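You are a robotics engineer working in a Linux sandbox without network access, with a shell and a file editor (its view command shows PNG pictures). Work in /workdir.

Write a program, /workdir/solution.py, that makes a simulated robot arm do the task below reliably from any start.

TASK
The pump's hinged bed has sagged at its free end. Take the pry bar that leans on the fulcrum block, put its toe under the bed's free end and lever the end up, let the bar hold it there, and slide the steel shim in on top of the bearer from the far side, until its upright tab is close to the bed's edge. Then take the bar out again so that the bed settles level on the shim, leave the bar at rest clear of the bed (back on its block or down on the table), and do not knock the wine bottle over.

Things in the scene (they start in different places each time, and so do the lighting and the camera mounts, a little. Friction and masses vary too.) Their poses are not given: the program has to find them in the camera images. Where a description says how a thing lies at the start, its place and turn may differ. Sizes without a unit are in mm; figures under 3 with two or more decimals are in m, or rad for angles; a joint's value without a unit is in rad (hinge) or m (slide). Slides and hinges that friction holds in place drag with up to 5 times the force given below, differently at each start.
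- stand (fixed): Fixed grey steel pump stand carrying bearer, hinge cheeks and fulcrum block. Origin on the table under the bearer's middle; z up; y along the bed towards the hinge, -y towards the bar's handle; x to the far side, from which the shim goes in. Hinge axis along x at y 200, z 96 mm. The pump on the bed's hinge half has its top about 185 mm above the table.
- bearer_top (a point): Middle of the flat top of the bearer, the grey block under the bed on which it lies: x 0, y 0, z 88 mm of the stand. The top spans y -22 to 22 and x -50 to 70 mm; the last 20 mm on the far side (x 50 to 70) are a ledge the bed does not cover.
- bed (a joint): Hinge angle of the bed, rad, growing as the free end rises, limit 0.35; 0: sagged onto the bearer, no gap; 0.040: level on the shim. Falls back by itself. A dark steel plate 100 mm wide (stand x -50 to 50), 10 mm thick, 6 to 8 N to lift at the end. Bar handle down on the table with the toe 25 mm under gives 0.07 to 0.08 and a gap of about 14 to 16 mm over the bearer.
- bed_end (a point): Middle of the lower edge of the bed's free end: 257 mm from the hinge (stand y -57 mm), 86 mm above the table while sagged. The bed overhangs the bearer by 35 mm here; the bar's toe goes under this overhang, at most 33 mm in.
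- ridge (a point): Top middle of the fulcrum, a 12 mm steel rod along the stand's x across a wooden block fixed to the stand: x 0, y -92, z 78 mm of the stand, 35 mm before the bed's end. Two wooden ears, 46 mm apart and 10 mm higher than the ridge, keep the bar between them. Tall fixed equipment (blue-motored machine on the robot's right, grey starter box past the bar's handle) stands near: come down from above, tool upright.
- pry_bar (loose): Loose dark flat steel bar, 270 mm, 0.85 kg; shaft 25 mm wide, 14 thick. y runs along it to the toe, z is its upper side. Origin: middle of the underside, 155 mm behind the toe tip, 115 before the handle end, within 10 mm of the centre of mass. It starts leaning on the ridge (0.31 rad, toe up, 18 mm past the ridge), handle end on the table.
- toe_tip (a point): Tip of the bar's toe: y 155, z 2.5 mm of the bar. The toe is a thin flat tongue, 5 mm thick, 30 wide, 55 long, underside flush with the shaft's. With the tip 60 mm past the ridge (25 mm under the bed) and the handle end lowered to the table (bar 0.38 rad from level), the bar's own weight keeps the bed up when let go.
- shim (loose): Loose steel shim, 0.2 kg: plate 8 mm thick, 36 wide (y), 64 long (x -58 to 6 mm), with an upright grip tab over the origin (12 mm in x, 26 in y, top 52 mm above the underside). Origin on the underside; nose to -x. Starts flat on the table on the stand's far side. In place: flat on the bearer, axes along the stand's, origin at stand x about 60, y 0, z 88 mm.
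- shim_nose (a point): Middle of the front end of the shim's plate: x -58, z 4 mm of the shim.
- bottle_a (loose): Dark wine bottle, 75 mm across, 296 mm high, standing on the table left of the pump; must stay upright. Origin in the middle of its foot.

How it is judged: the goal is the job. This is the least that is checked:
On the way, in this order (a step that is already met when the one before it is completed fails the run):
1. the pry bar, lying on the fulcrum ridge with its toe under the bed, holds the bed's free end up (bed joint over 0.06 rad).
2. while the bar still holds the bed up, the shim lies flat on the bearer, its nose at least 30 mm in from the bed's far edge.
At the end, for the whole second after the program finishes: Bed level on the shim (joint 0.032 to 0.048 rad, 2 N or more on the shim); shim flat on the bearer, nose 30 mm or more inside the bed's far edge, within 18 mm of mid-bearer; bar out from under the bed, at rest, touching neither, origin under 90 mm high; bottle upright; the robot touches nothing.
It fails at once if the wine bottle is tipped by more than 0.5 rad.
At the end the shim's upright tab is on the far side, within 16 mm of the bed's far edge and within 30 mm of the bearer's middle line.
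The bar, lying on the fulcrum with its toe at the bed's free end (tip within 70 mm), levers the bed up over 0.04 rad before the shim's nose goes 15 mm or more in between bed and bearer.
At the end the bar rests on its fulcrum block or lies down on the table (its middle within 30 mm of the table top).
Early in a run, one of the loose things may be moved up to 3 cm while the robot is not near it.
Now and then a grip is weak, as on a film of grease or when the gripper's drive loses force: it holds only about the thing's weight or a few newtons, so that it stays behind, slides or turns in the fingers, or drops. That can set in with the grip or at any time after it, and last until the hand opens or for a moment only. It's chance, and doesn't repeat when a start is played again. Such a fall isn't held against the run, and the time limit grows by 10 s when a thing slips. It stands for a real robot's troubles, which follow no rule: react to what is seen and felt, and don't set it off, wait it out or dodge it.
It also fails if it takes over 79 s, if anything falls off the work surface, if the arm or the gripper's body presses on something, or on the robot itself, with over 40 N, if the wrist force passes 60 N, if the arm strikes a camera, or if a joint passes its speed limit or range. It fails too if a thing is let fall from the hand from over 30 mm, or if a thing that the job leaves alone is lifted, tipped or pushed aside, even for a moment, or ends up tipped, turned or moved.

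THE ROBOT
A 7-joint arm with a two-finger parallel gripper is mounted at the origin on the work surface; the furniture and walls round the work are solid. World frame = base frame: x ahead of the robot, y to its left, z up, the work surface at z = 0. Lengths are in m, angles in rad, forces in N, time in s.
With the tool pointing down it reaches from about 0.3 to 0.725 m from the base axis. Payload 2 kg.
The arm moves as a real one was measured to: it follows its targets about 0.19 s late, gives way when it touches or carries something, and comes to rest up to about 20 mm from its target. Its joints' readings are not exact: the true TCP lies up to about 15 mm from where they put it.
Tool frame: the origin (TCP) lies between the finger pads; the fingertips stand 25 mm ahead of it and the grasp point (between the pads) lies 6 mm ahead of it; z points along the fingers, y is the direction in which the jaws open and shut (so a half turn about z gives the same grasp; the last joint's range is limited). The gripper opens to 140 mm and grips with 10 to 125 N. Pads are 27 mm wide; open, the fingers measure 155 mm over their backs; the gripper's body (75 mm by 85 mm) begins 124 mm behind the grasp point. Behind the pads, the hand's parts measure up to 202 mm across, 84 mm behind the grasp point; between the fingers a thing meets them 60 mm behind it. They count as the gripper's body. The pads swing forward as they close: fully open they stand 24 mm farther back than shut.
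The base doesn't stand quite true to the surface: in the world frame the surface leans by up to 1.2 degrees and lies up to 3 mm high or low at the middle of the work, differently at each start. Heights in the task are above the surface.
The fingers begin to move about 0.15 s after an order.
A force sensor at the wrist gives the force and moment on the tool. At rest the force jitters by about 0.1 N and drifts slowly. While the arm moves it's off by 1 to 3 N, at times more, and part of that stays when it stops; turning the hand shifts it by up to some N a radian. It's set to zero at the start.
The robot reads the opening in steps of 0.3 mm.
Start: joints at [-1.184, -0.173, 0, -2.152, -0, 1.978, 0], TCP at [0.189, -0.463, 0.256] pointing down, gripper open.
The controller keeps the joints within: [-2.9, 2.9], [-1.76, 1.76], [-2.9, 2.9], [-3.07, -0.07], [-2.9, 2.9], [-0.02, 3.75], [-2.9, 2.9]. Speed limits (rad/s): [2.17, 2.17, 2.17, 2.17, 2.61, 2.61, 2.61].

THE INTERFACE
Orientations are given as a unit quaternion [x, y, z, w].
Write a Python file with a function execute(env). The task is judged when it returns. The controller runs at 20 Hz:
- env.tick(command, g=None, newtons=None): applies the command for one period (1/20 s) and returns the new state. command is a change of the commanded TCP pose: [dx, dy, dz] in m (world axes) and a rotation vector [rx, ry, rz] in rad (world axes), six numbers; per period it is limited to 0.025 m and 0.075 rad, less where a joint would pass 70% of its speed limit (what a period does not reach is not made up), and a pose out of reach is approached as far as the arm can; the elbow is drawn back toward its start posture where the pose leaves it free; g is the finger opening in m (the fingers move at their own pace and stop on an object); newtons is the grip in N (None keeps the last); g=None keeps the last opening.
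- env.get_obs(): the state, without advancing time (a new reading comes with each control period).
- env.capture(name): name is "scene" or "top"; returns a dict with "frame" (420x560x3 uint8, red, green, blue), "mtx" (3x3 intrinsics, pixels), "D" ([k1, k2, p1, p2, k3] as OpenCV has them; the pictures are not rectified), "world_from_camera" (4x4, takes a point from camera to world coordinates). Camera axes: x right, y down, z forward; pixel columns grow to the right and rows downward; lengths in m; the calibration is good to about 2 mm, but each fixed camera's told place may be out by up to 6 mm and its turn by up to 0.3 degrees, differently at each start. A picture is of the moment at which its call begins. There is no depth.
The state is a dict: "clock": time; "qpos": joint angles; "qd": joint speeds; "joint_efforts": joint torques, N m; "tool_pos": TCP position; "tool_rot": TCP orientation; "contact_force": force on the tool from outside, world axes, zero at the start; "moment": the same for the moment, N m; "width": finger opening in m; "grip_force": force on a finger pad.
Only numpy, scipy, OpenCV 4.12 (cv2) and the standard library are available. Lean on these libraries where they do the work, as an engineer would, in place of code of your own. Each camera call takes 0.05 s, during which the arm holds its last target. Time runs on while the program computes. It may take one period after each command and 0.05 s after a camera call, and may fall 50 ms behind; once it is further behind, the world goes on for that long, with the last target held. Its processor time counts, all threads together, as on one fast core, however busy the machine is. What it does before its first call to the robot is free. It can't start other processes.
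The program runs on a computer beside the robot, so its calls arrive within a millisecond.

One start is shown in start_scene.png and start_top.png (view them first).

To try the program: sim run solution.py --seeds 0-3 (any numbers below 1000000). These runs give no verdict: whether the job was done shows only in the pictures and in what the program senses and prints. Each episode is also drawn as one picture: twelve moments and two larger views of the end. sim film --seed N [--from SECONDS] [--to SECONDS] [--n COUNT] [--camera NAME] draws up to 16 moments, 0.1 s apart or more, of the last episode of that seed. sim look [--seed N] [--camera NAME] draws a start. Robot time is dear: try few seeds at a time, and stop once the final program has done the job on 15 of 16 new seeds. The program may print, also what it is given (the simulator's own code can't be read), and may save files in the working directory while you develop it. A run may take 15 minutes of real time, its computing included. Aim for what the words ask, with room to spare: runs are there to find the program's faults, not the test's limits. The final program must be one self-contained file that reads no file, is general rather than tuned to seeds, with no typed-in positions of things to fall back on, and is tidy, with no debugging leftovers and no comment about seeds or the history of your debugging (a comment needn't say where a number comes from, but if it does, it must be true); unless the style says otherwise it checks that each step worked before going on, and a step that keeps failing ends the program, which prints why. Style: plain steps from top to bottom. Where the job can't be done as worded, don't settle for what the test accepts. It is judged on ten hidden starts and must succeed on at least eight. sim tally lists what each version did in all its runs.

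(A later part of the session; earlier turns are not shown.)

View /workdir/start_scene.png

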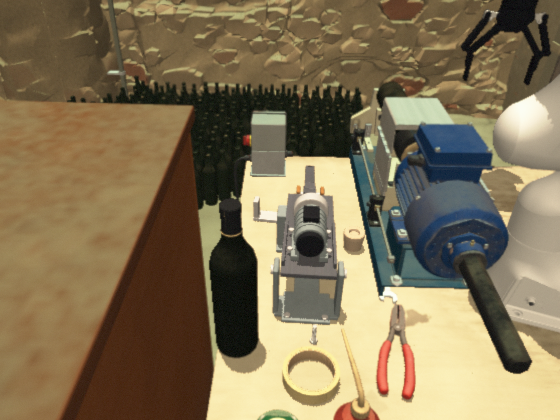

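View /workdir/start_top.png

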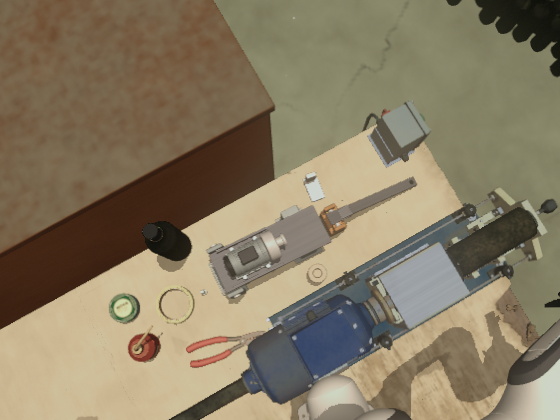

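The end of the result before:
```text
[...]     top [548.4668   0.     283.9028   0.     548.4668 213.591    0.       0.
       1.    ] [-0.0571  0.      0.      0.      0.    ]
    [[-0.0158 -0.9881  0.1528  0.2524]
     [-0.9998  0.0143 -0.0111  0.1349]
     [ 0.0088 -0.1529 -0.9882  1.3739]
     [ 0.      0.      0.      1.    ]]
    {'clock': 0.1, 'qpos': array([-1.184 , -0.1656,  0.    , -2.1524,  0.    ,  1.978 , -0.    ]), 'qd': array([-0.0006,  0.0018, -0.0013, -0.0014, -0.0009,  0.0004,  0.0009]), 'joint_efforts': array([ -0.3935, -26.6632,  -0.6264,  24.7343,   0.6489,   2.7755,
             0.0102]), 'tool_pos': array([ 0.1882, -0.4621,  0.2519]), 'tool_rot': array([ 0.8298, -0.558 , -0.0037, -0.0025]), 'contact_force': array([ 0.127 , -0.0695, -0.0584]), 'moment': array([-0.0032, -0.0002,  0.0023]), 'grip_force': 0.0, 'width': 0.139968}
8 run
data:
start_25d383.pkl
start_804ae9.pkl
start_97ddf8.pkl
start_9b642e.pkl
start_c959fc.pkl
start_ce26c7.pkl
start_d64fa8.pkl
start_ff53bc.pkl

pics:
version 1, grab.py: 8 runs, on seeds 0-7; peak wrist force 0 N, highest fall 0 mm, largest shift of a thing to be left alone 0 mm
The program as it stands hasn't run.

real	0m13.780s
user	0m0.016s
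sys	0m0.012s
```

```bash
cd /workdir; cat > v.py <<'E'
import pickle,cv2,numpy as np
ks="ce26c7 d64fa8 97ddf8 ff53bc 25d383 c959fc 804ae9 9b642e".split()
D=[pickle.load(open(f'data/start_{k}.pkl','rb')) for k in ks]
for i,d in enumerate(D): pickle.dump(d,open(f'data/s{i}.pkl','wb'))
for n in('top','scene'):
    ims=[d[n]['frame'][...,::-1] for d in D]
    cv2.imwrite(f'pics/all_{n}.png',np.vstack([np.hstack(ims[:3]),np.hstack(ims[3:6]),np.hstack(ims[6:]+[ims[0]*0])]))
d=D[0]
cv2.imwrite('pics/z_top.png',cv2.resize(d['top']['frame'][120:320,190:450,::-1],None,fx=6,fy=6,interpolation=cv2.INTER_CUBIC))
cv2.imwrite('pics/z_scene.png',cv2.resize(d['scene']['frame'][130:340,210:400,::-1],None,fx=6,fy=6,interpolation=cv2.INTER_CUBIC))
E
python3 v.py; sim look --seed 0; sim look --camera foo
```

View /workdir/pics/all_top.png

View /workdir/pics/all_scene.png

View /workdir/pics/z_top.png

View /workdir/pics/z_scene.png

```text
picture: /workdir/pics/look_1.png
refused: cameras: scene, top
```

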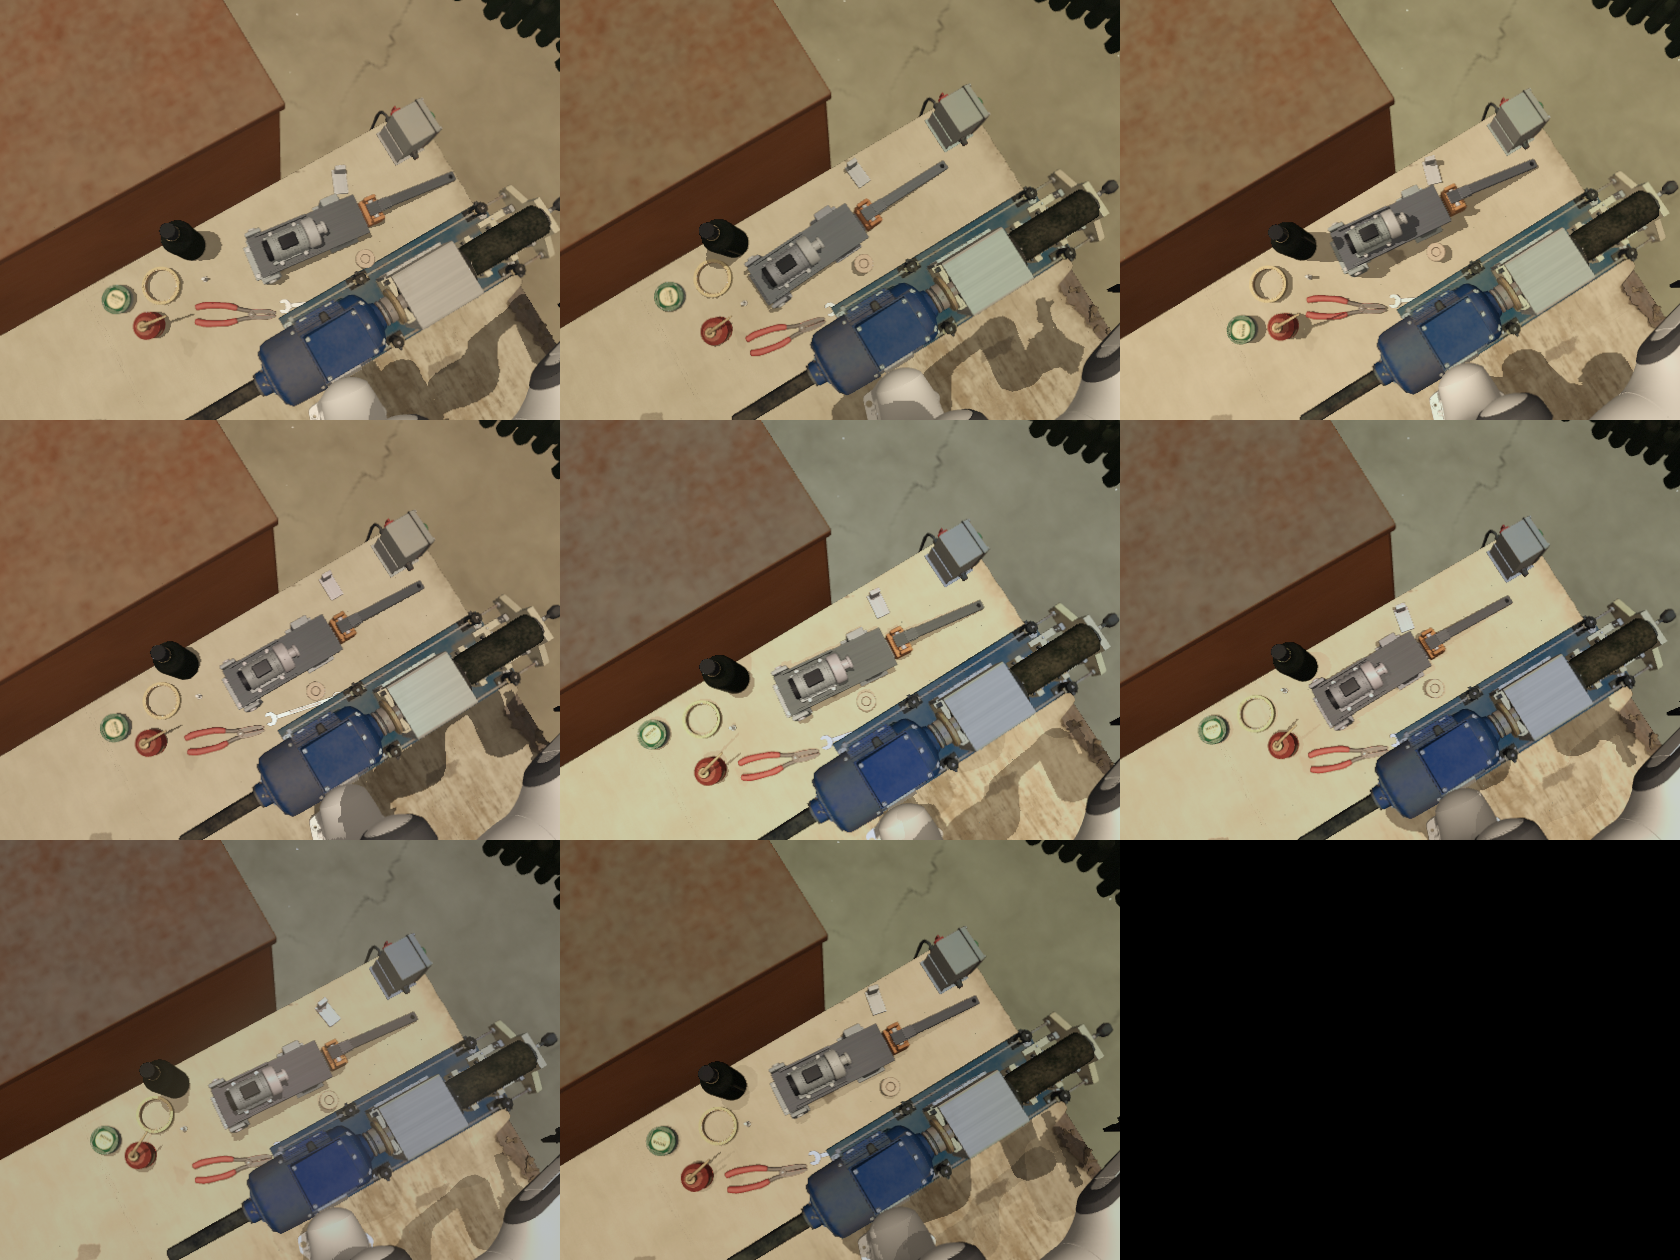

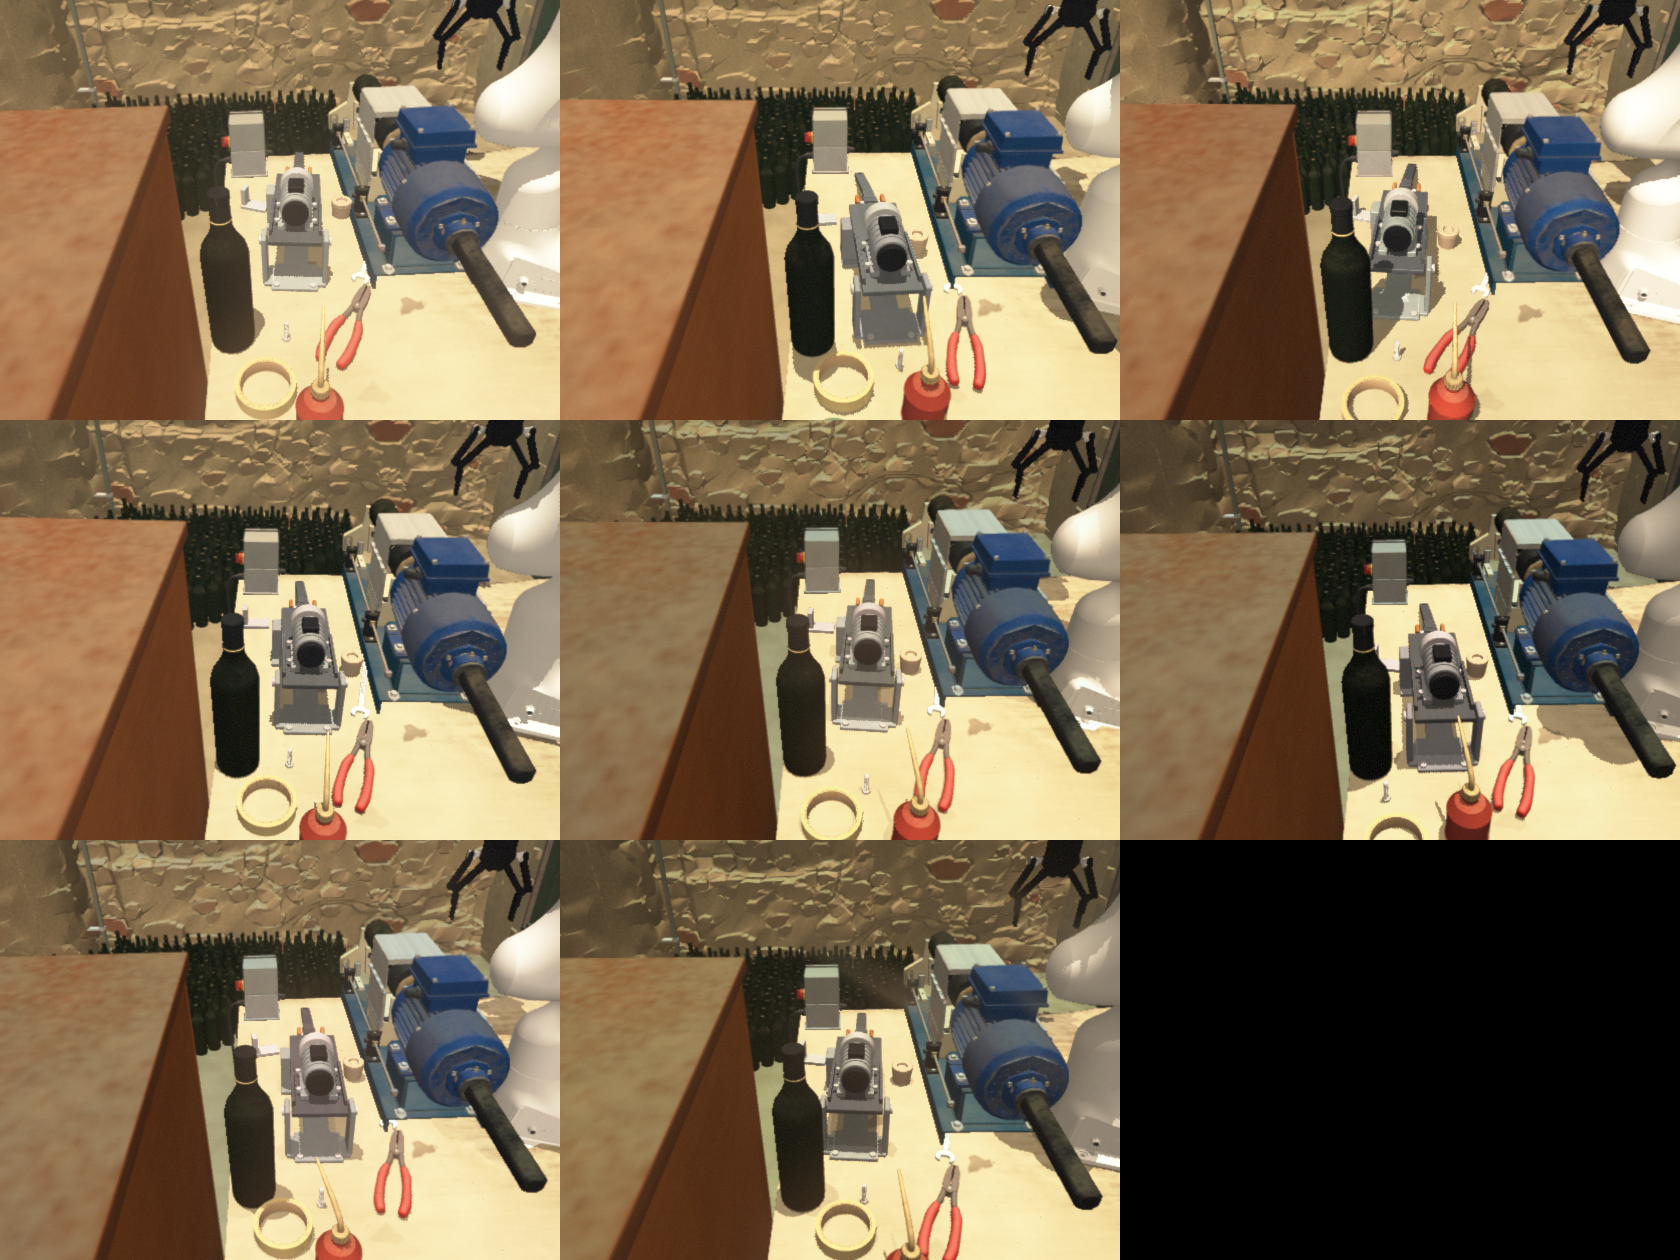

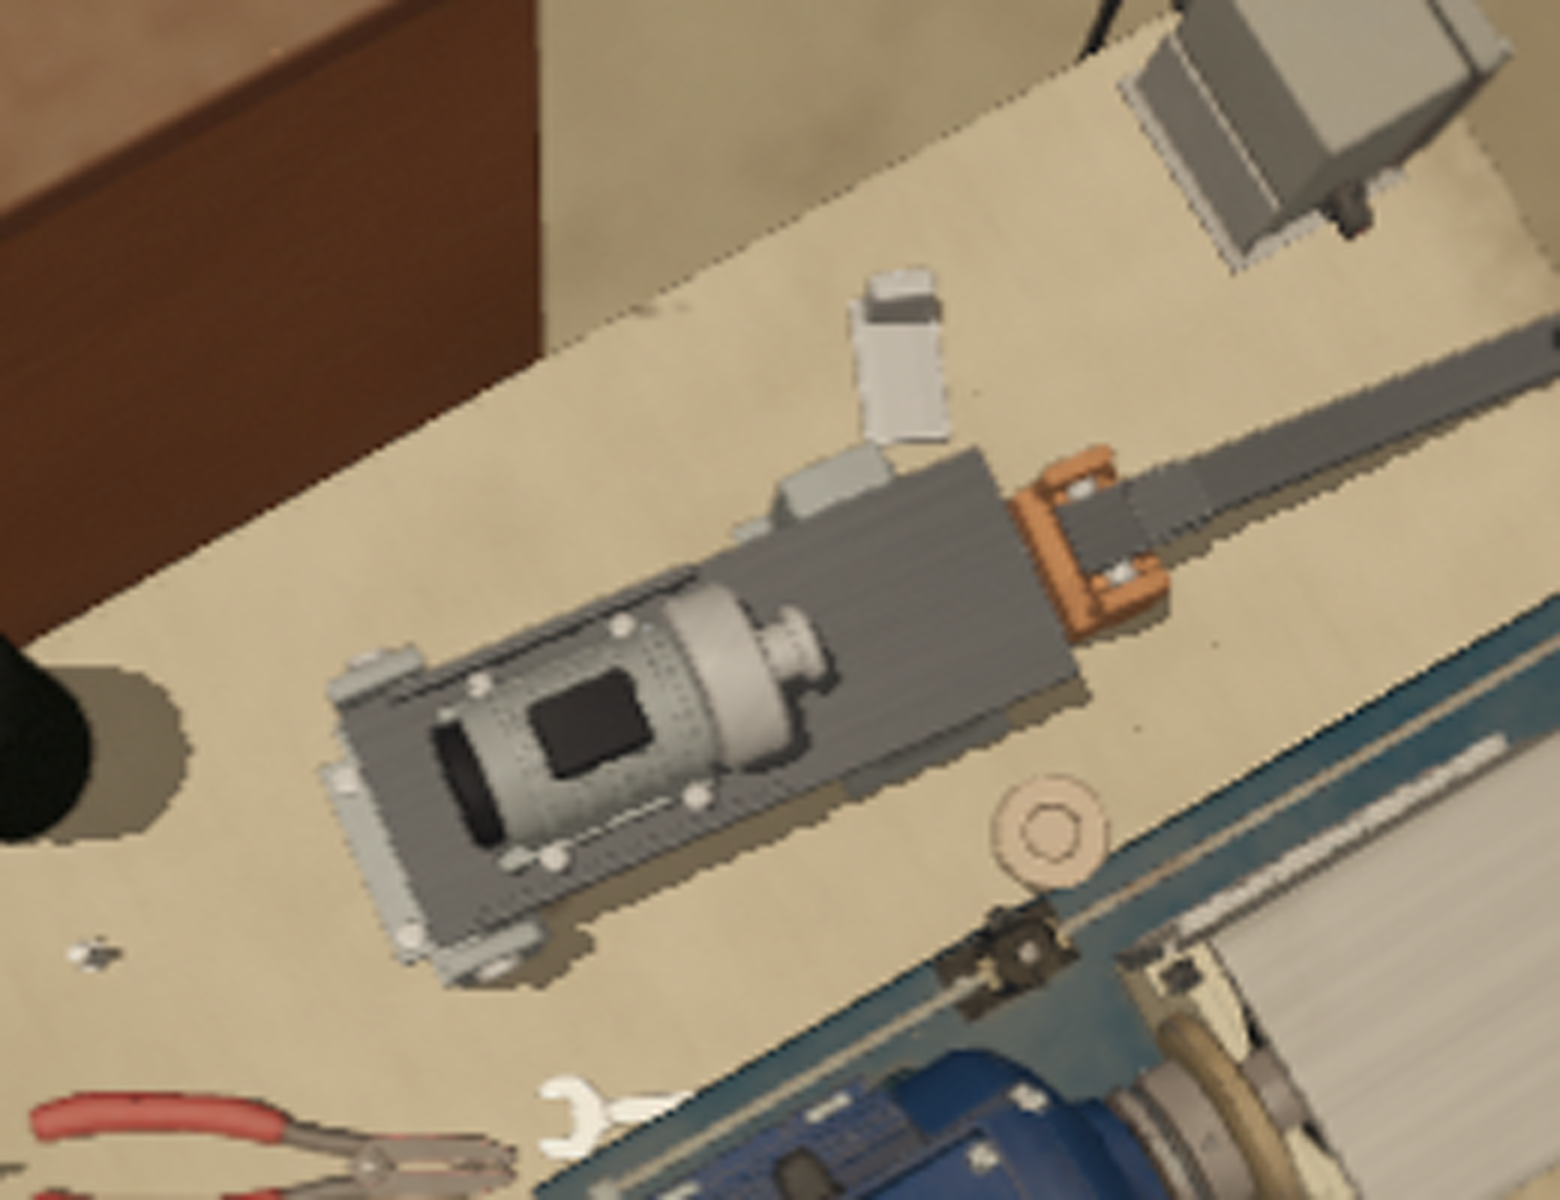

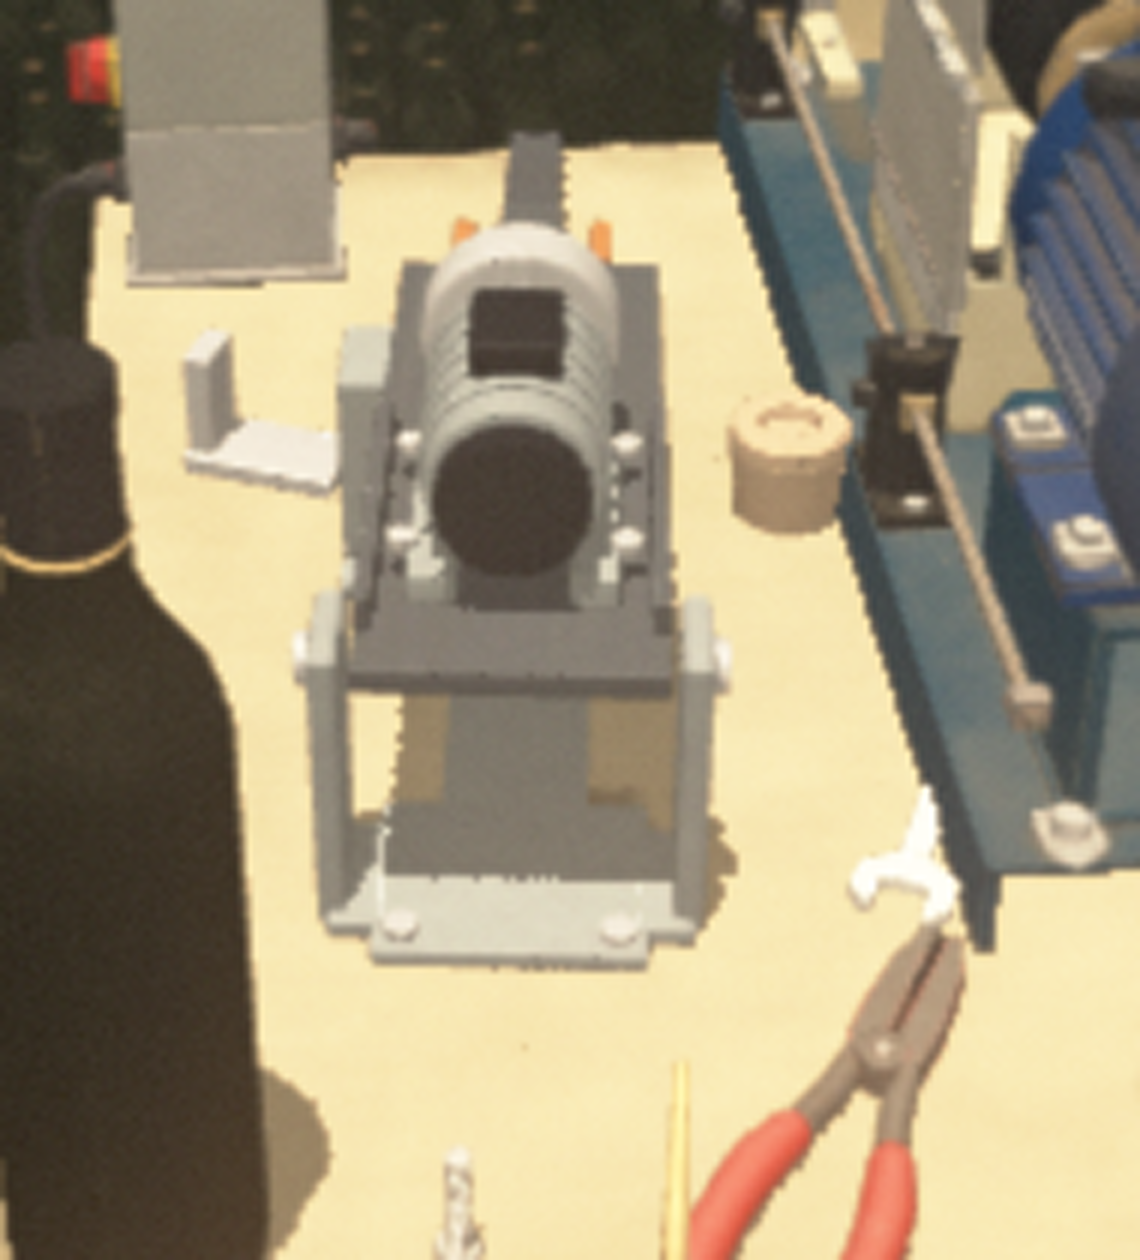

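View /workdir/pics/look_1.png

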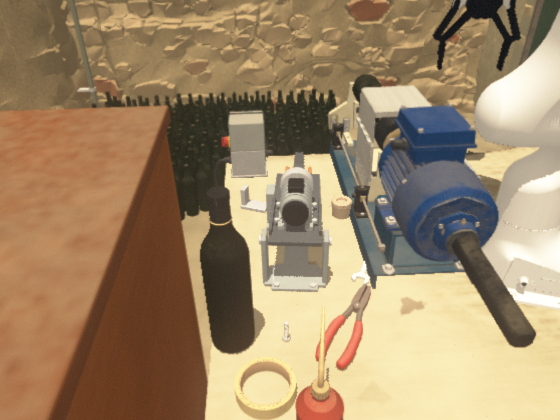

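```bash
cd /workdir; cat > v2.py <<'E'
import pickle,cv2,numpy as np
D=[pickle.load(open(f'data/s{i}.pkl','rb')) for i in range(8)]
fr=[d['top']['frame'] for d in D]+[cv2.imread('start_top.png')[...,::-1]]
o=[];o2=[]
for f in fr:
    f=f[130:320,190:450].astype(float)+4
    c=np.log(f[...,0]+f[...,1])-np.log(2*f[...,2])
    o.append(cv2.resize(np.clip(c*400,0,255).astype(np.uint8),None,fx=2.5,fy=2.5,interpolation=cv2.INTER_NEAREST))
cv2.imwrite('pics/chroma.png',np.vstack([np.hstack(o[i:i+3]) for i in(0,3,6)]))
E
python3 v2.py
```

View /workdir/pics/chroma.png

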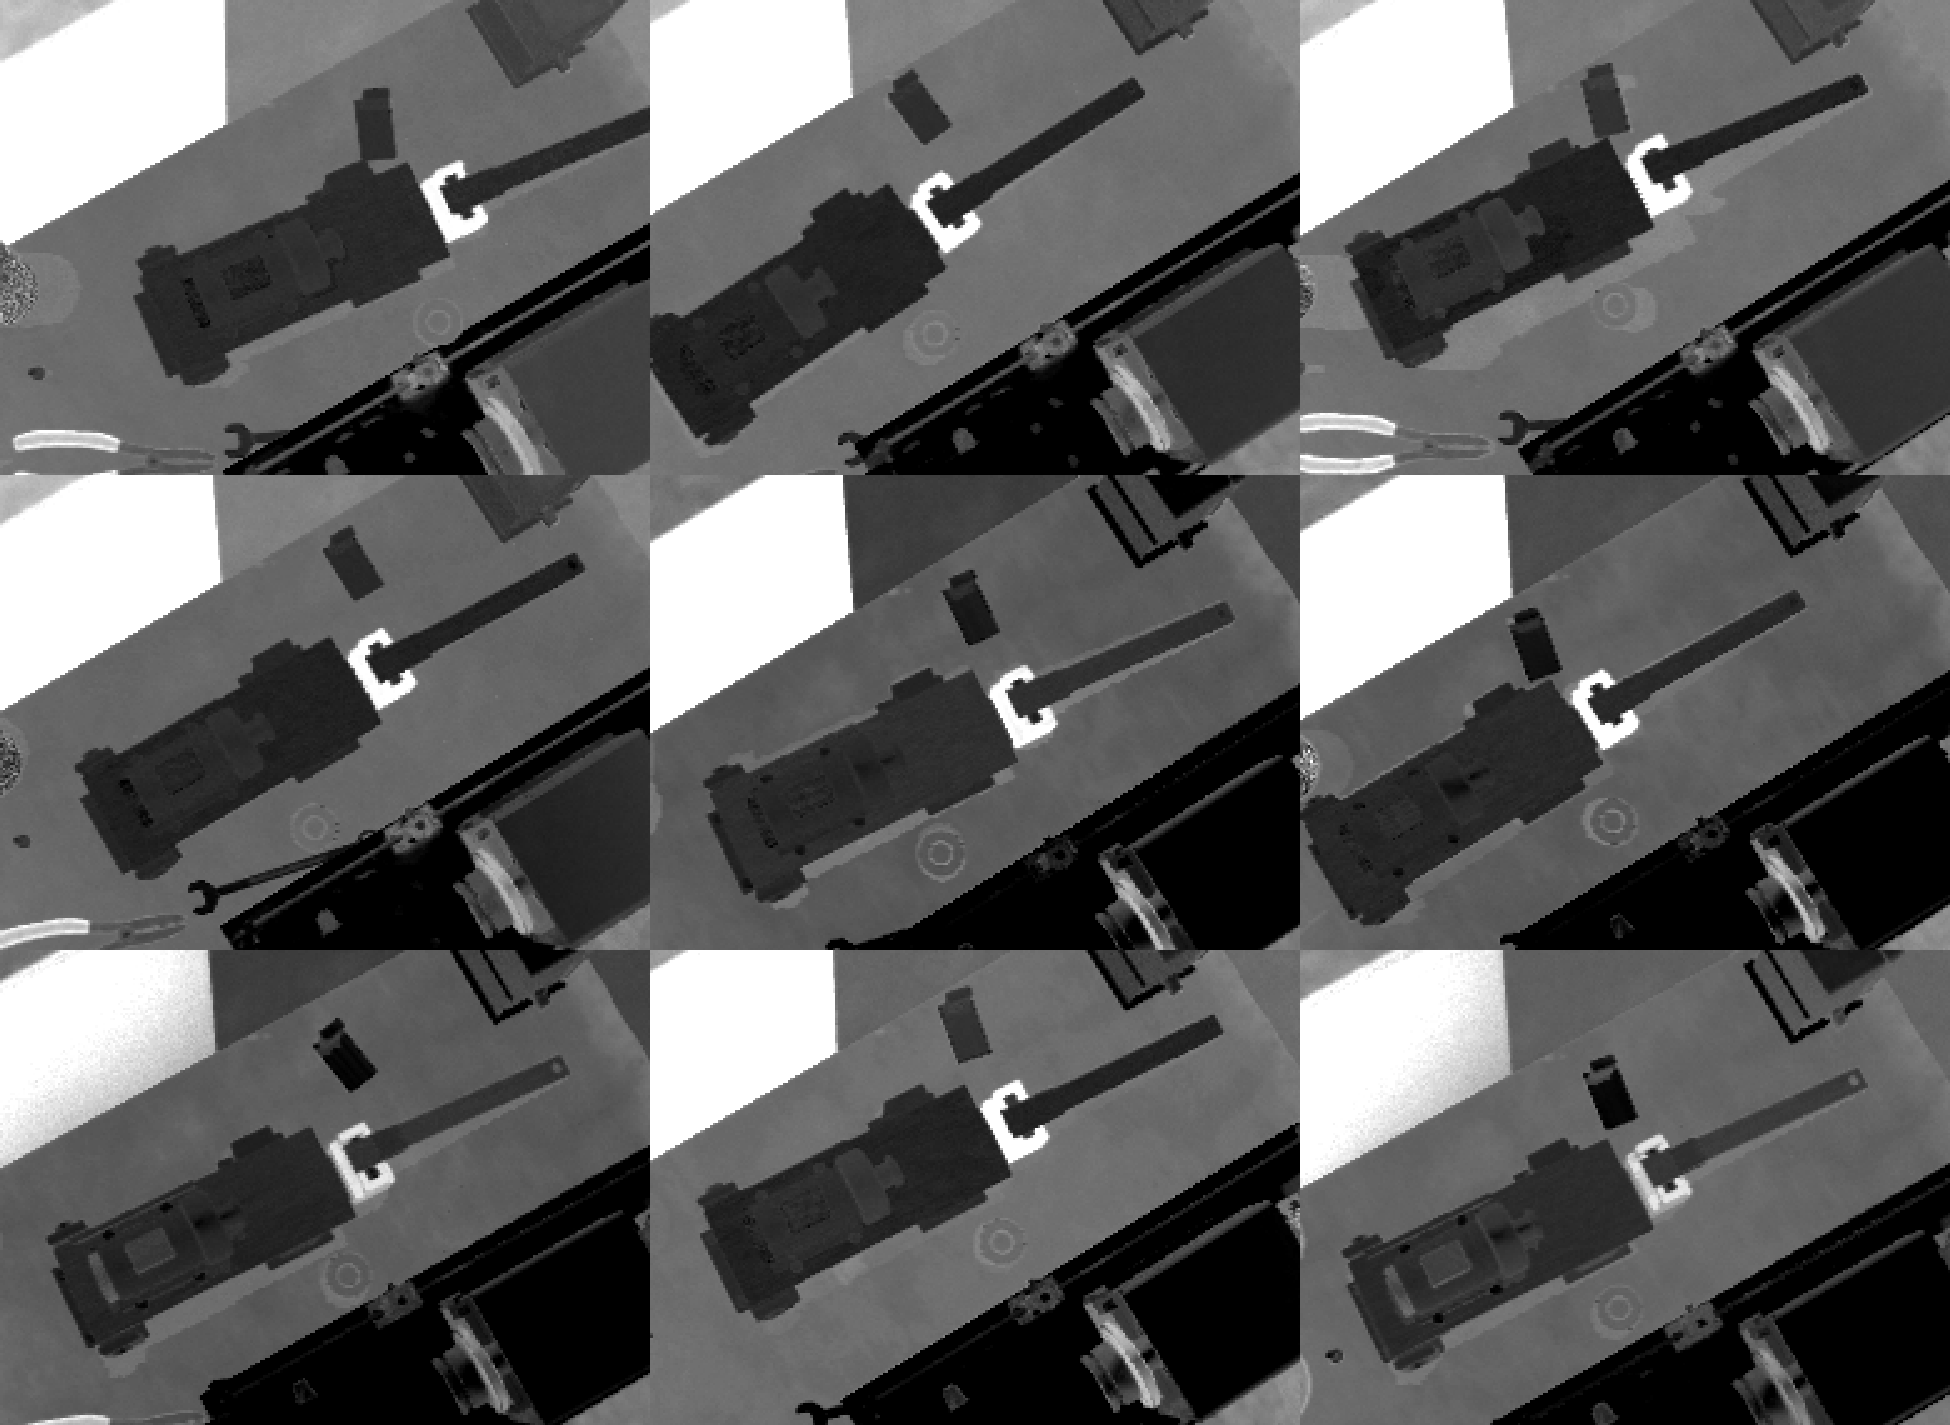

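```bash
cd /workdir; cat > vis.py <<'E'
import numpy as np, cv2
from scipy.optimize import minimize
from scipy.spatial.transform import Rotation as Rot
MM=1e-3
def pose(xyz=(0,0,0), yaw=0., pitch=0.):
    T=np.eye(4); c,s,cp,sp=np.cos(yaw),np.sin(yaw),np.cos(pitch),np.sin(pitch)
    T[:3,:3]=[[c,-s*cp,s*sp],[s,c*cp,-c*sp],[0,sp,cp]]; T[:3,3]=xyz
    return T
def apply(T,p): return np.asarray(p)@T[:3,:3].T+T[:3,3]
class View:
    def __init__(s,shot):
        s.K,s.D,s.T=np.array(shot['mtx']),np.array(shot['D'],float),np.array(shot['world_from_camera'])
        s.Ti=np.linalg.inv(s.T); s.rgb=shot['frame']
        f=s.rgb.astype(np.float32)+4
        s.warm=cv2.GaussianBlur(np.log((f[...,0]+f[...,1])/(2*f[...,2])),(0,0),0.6)
        s.light=cv2.GaussianBlur(f.mean(2),(0,0),0.6)
    def project(s,p):
        c=apply(s.Ti,p); n=c[...,:2]/c[...,2:]
        n=n*(1+s.D[0]*(n**2).sum(-1,keepdims=True))
        return n*[s.K[0,0],s.K[1,1]]+s.K[:2,2]
    def locate(s,uv,z):
        n=cv2.undistortPoints(np.array(uv,float).reshape(1,1,2),s.K,s.D).ravel()
        r=s.T[:3,:3]@[*n,1]; return s.T[:3,3]+r*(z-s.T[2,3])/r[2]
    def sample(s,im,uv):
        from scipy.ndimage import map_coordinates
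        return map_coordinates(im,[uv[...,1],uv[...,0]],order=1,mode='nearest')
def outline(*segs,step=4):
    """segments (a, b, outward) in mm"""
    P=[];N=[]
    for a,b,n in segs:
        k=max(2,int(np.linalg.norm(np.subtract(b,a))/step)); P.append(np.linspace(a,b,k)); N.append(np.tile(n,(k,1)))
    P=np.vstack(P)*MM;N=np.vstack(N)*2.5*MM
    return np.stack([P-N,P+N])
X,Y=np.array([1,0,0.]),np.array([0,1,0.])
STAND=outline(((50,-54,96),(50,-36,97),X),((50,50,100),(50,170,105),X),((-50,-54,86),(-50,-10,88),-X),((-50,70,91),(-50,170,95),-X),
  ((-47,-57,96),(47,-57,96),-Y),((-47,-57,96),(47,-57,96),-Y),((70,-19,88),(70,19,88),X),((56,-22,88),(68,-22,88),-Y))
def contrast(v,E,T,cap=0.2):
    a,b=v.sample(v.warm,v.project(apply(T,E)))
    return np.mean(np.tanh((b-a)/cap))
def refine(f,x0,steps):
    x0=np.array(x0,float)
    r=minimize(lambda u:-f(x0+u*steps),np.zeros(len(x0)),method='Nelder-Mead',options=dict(initial_simplex=np.vstack([np.zeros(len(x0)),np.eye(len(x0))]),xatol=.03,fatol=1e-3))
    return x0+r.x*steps,-r.fun
def find_stand(v):
    hsv=cv2.cvtColor(v.rgb,cv2.COLOR_RGB2HSV)
    m=cv2.inRange(hsv,(7,115,110),(19,255,255))
    n,_,st,cen=cv2.connectedComponentsWithStats(cv2.morphologyEx(m,cv2.MORPH_CLOSE,np.ones((5,5),np.uint8)))
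    best=(None,-1)
    for i in range(1,n):
        if not 60<st[i,4]<900: continue
        c=v.locate(cen[i],.075)
        def f(q):
            return contrast(v,STAND,pose([q[0],q[1],0],q[2]))
        g=[(*apply(pose(c,a),[dx,dy,0])[:2],a) for a in np.arange(-np.pi,np.pi,.04) for dx in (0,) for dy in (.083,.088)]
        g.sort(key=f,reverse=True)
        for q in g[:3]:
            r=refine(f,q,np.array([.003,.003,.02]))
            if r[1]>best[1]: best=r
    return best
def rectify(v,T,z,xr=(-.12,.22),yr=(-.4,.25),res=.0005):
    xs,ys=np.meshgrid(np.arange(xr[1],xr[0],-res),np.arange(yr[1],yr[0],-res),indexing='ij')
    uv=v.project(apply(T,np.stack([xs,ys,xs*0+z],-1))).astype(np.float32)
    return cv2.remap(v.rgb,uv[...,0],uv[...,1],cv2.INTER_CUBIC)[...,::-1].copy()
if __name__=='__main__':
    import pickle,time
    o=[]
    for i in range(8):
        v=View(pickle.load(open(f'data/s{i}.pkl','rb'))['top']);t=time.time()
        q,s=find_stand(v);print(q,s,time.time()-t)
        T=pose([q[0],q[1],0],q[2])
        im=rectify(v,T,.088,res=.001)
        o.append(im)
        if i==3:
            im=rectify(v,T,.088,xr=(-.08,.1),yr=(-.15,.1),res=.0002)
            for k in range(-80,100,10): cv2.putText(im,str(k),(0,(100-k)*5),0,.4,(0,0,255)); cv2.line(im,(30,(100-k)*5),(40,(100-k)*5),(0,0,255))
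            for k in range(-150,100,10): cv2.putText(im,str(k),((100-k)*5,20),0,.4,(0,0,255)); cv2.line(im,((100-k)*5,20),((100-k)*5,900),(0,0,255))
            cv2.imwrite('pics/r1.png',im)
    cv2.imwrite('pics/rect.png',np.vstack([np.hstack(o[i:i+2]) for i in(0,2,4,6)]))
E
python3 vis.py
```

View /workdir/pics/rect.png

View /workdir/pics/r1.png

```text
[0.45383446 0.02376701 0.40471679] 0.6718813180923462 0.08682632446289062
[0.39739718 0.15558845 0.57561114] 0.6293759942054749 0.11945271492004395
[0.45924169 0.10210792 0.42043834] 0.6899683475494385 0.13177895545959473
[0.42936096 0.07687442 0.5142563 ] 0.6521883010864258 0.06618881225585938
[0.42378051 0.0834998  0.41432685] 0.5983371138572693 0.2629392147064209
[0.40036292 0.14719729 0.52383919] 0.5321042537689209 0.21825122833251953
[0.4190639  0.08861769 0.47487979] 0.5492932796478271 0.07816600799560547
[0.45390472 0.07377061 0.44909143] 0.7038974761962891 0.10818314552307129
```

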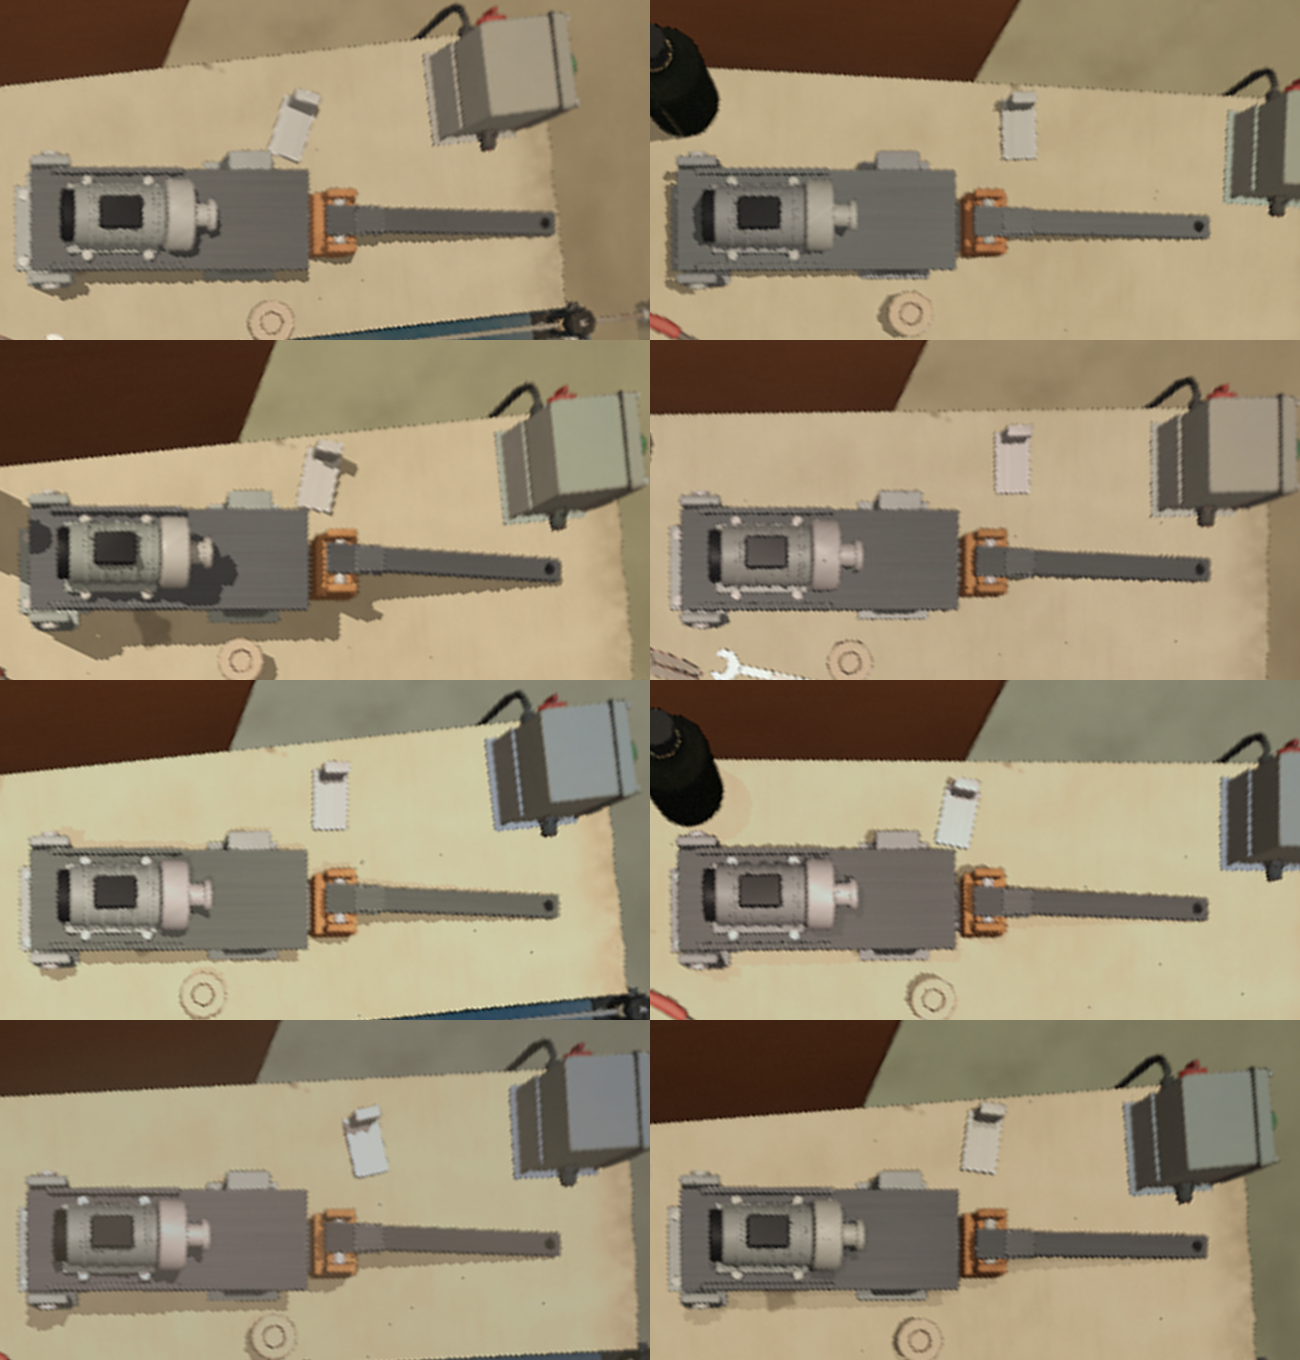

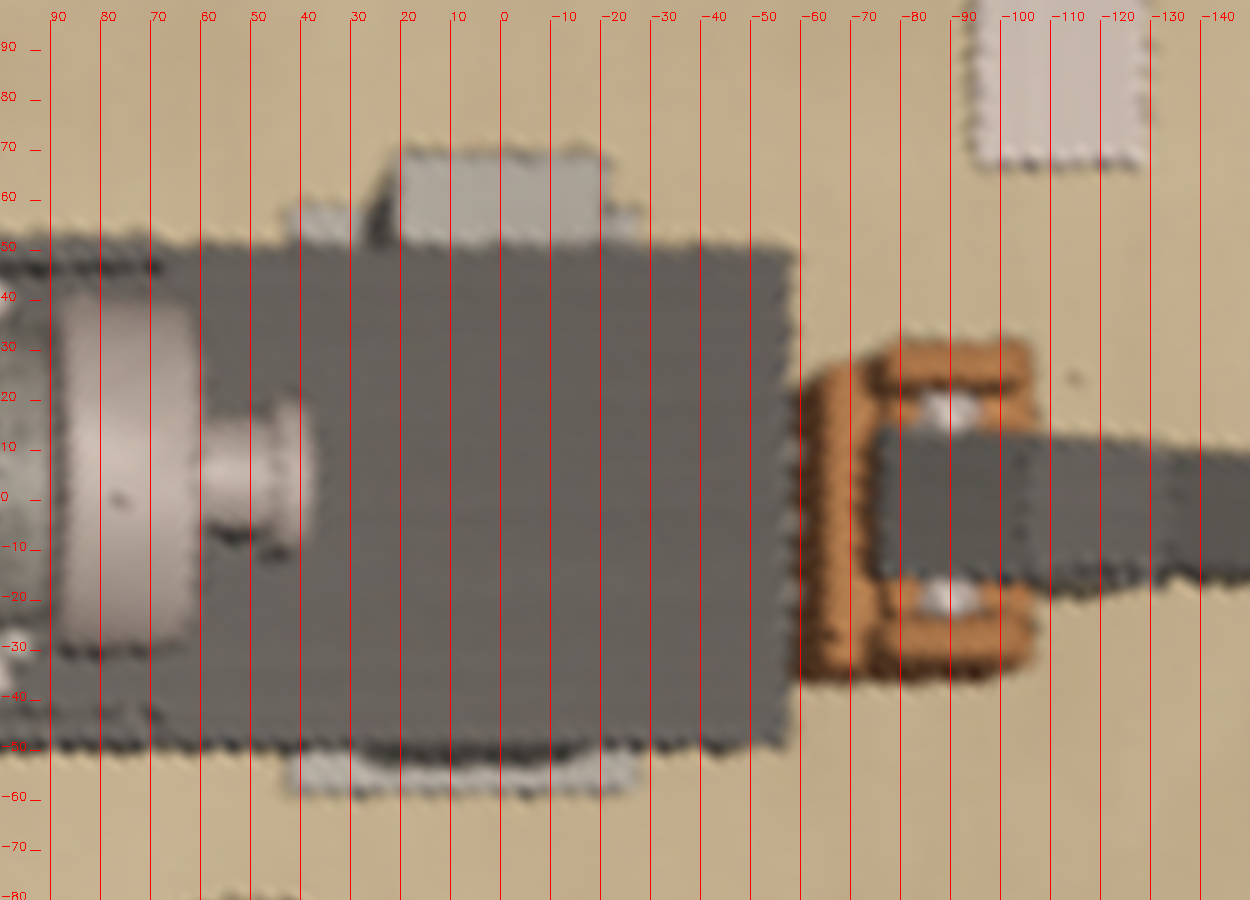

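```bash
cd /workdir; sed '/^if __name__/,$d' vis.py > exp1.py; cat >> exp1.py <<'E'
import pickle
def execute(env):
    log=[];shots={}
    v=View(env.capture('top')); q,s=find_stand(v); S=pose([q[0],q[1],0],q[2])
    o=env.get_obs(); st=dict(p=o['tool_pos'].copy(),R=Rot.from_quat(o['tool_rot']))
    def tick(p,R,g=None,n=None):
        o=env.tick(np.r_[p-st['p'],(R*st['R'].inv()).as_rotvec()],g,n); st['p']=p;st['R']=R
        log.append((p,R.as_quat(),o)); return o
    def go(p,R,T,g=None,hold=0.):
        p0,R0=st['p'],st['R']; n=int(T*20); rv=(R*R0.inv()).as_rotvec()
        for i in range(1,n+1):
            u=i/n;u=u*u*(3-2*u); tick(p0+(p-p0)*u,Rot.from_rotvec(rv*u)*R0,g)
        for i in range(int(hold*20)): tick(p,R)
    def snap(k): shots[k]=dict(top=env.capture('top'),scene=env.capture('scene'),obs=env.get_obs())
    Rd=Rot.from_matrix(S[:3,:3]@np.array([[0,-1,0],[-1,0,0],[0,0,-1.]]))
    go(st['p']+[0,0,.14],st['R'],.8)
    go(apply(S,[0,-.23,.39]),Rd,2,hold=.7);snap('a')
    go(apply(S,[0,-.23,.17]),Rd,1.2,hold=.7);snap('b')
    go(apply(S,[0,-.23,.17]),Rd,1.2,g=0.07);snap('c')
    go(apply(S,[0,-.23,.17]),Rd,1.2,g=0.0);snap('d')
    go(apply(S,[.13,-.1,.17]),Rd,1.2,hold=.7);snap('e')
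    go(apply(S,[0,-.02,.17]),Rd,1.2,hold=.7);snap('f')
    f0=env.get_obs()['contact_force']
    for i in range(120):
        o=tick(st['p']+[0,0,-.0008],Rd)
        if o['contact_force'][2]-f0[2]>15: break
    go(st['p'],Rd,.6);snap('g')
    go(st['p']+[0,0,.05],Rd,.6,hold=.5)
    for d in ([.002,0,0],[0,.002,0],[0,0,.002]):
        for sg in (1,1,1,1,1,-1,-1,-1,-1,-1):
            go(st['p']+sg*np.array(d),Rd,.05,hold=.35)
    pickle.dump(dict(log=log,shots=shots,S=S),open('data/exp1.pkl','wb'))
E
sim run exp1.py --seeds 0; python3 -c "import matplotlib; print(matplotlib.__version__)"
```

```text
seed 0: ran (31.3 s)
  peaks (forces smoothed over 0.04 s; joint_speed as a share of its limit): {'wrist_N': 16.83, 'joint_speed': 0.3}
seed 0 drawn, picture: /workdir/pics/film_9_0.png
1 run
Traceback (most recent call last):
  File "<string>", line 1, in <module>
    import matplotlib; print(matplotlib.__version__)
    ^^^^^^^^^^^^^^^^^
ModuleNotFoundError: No module named 'matplotlib'
```

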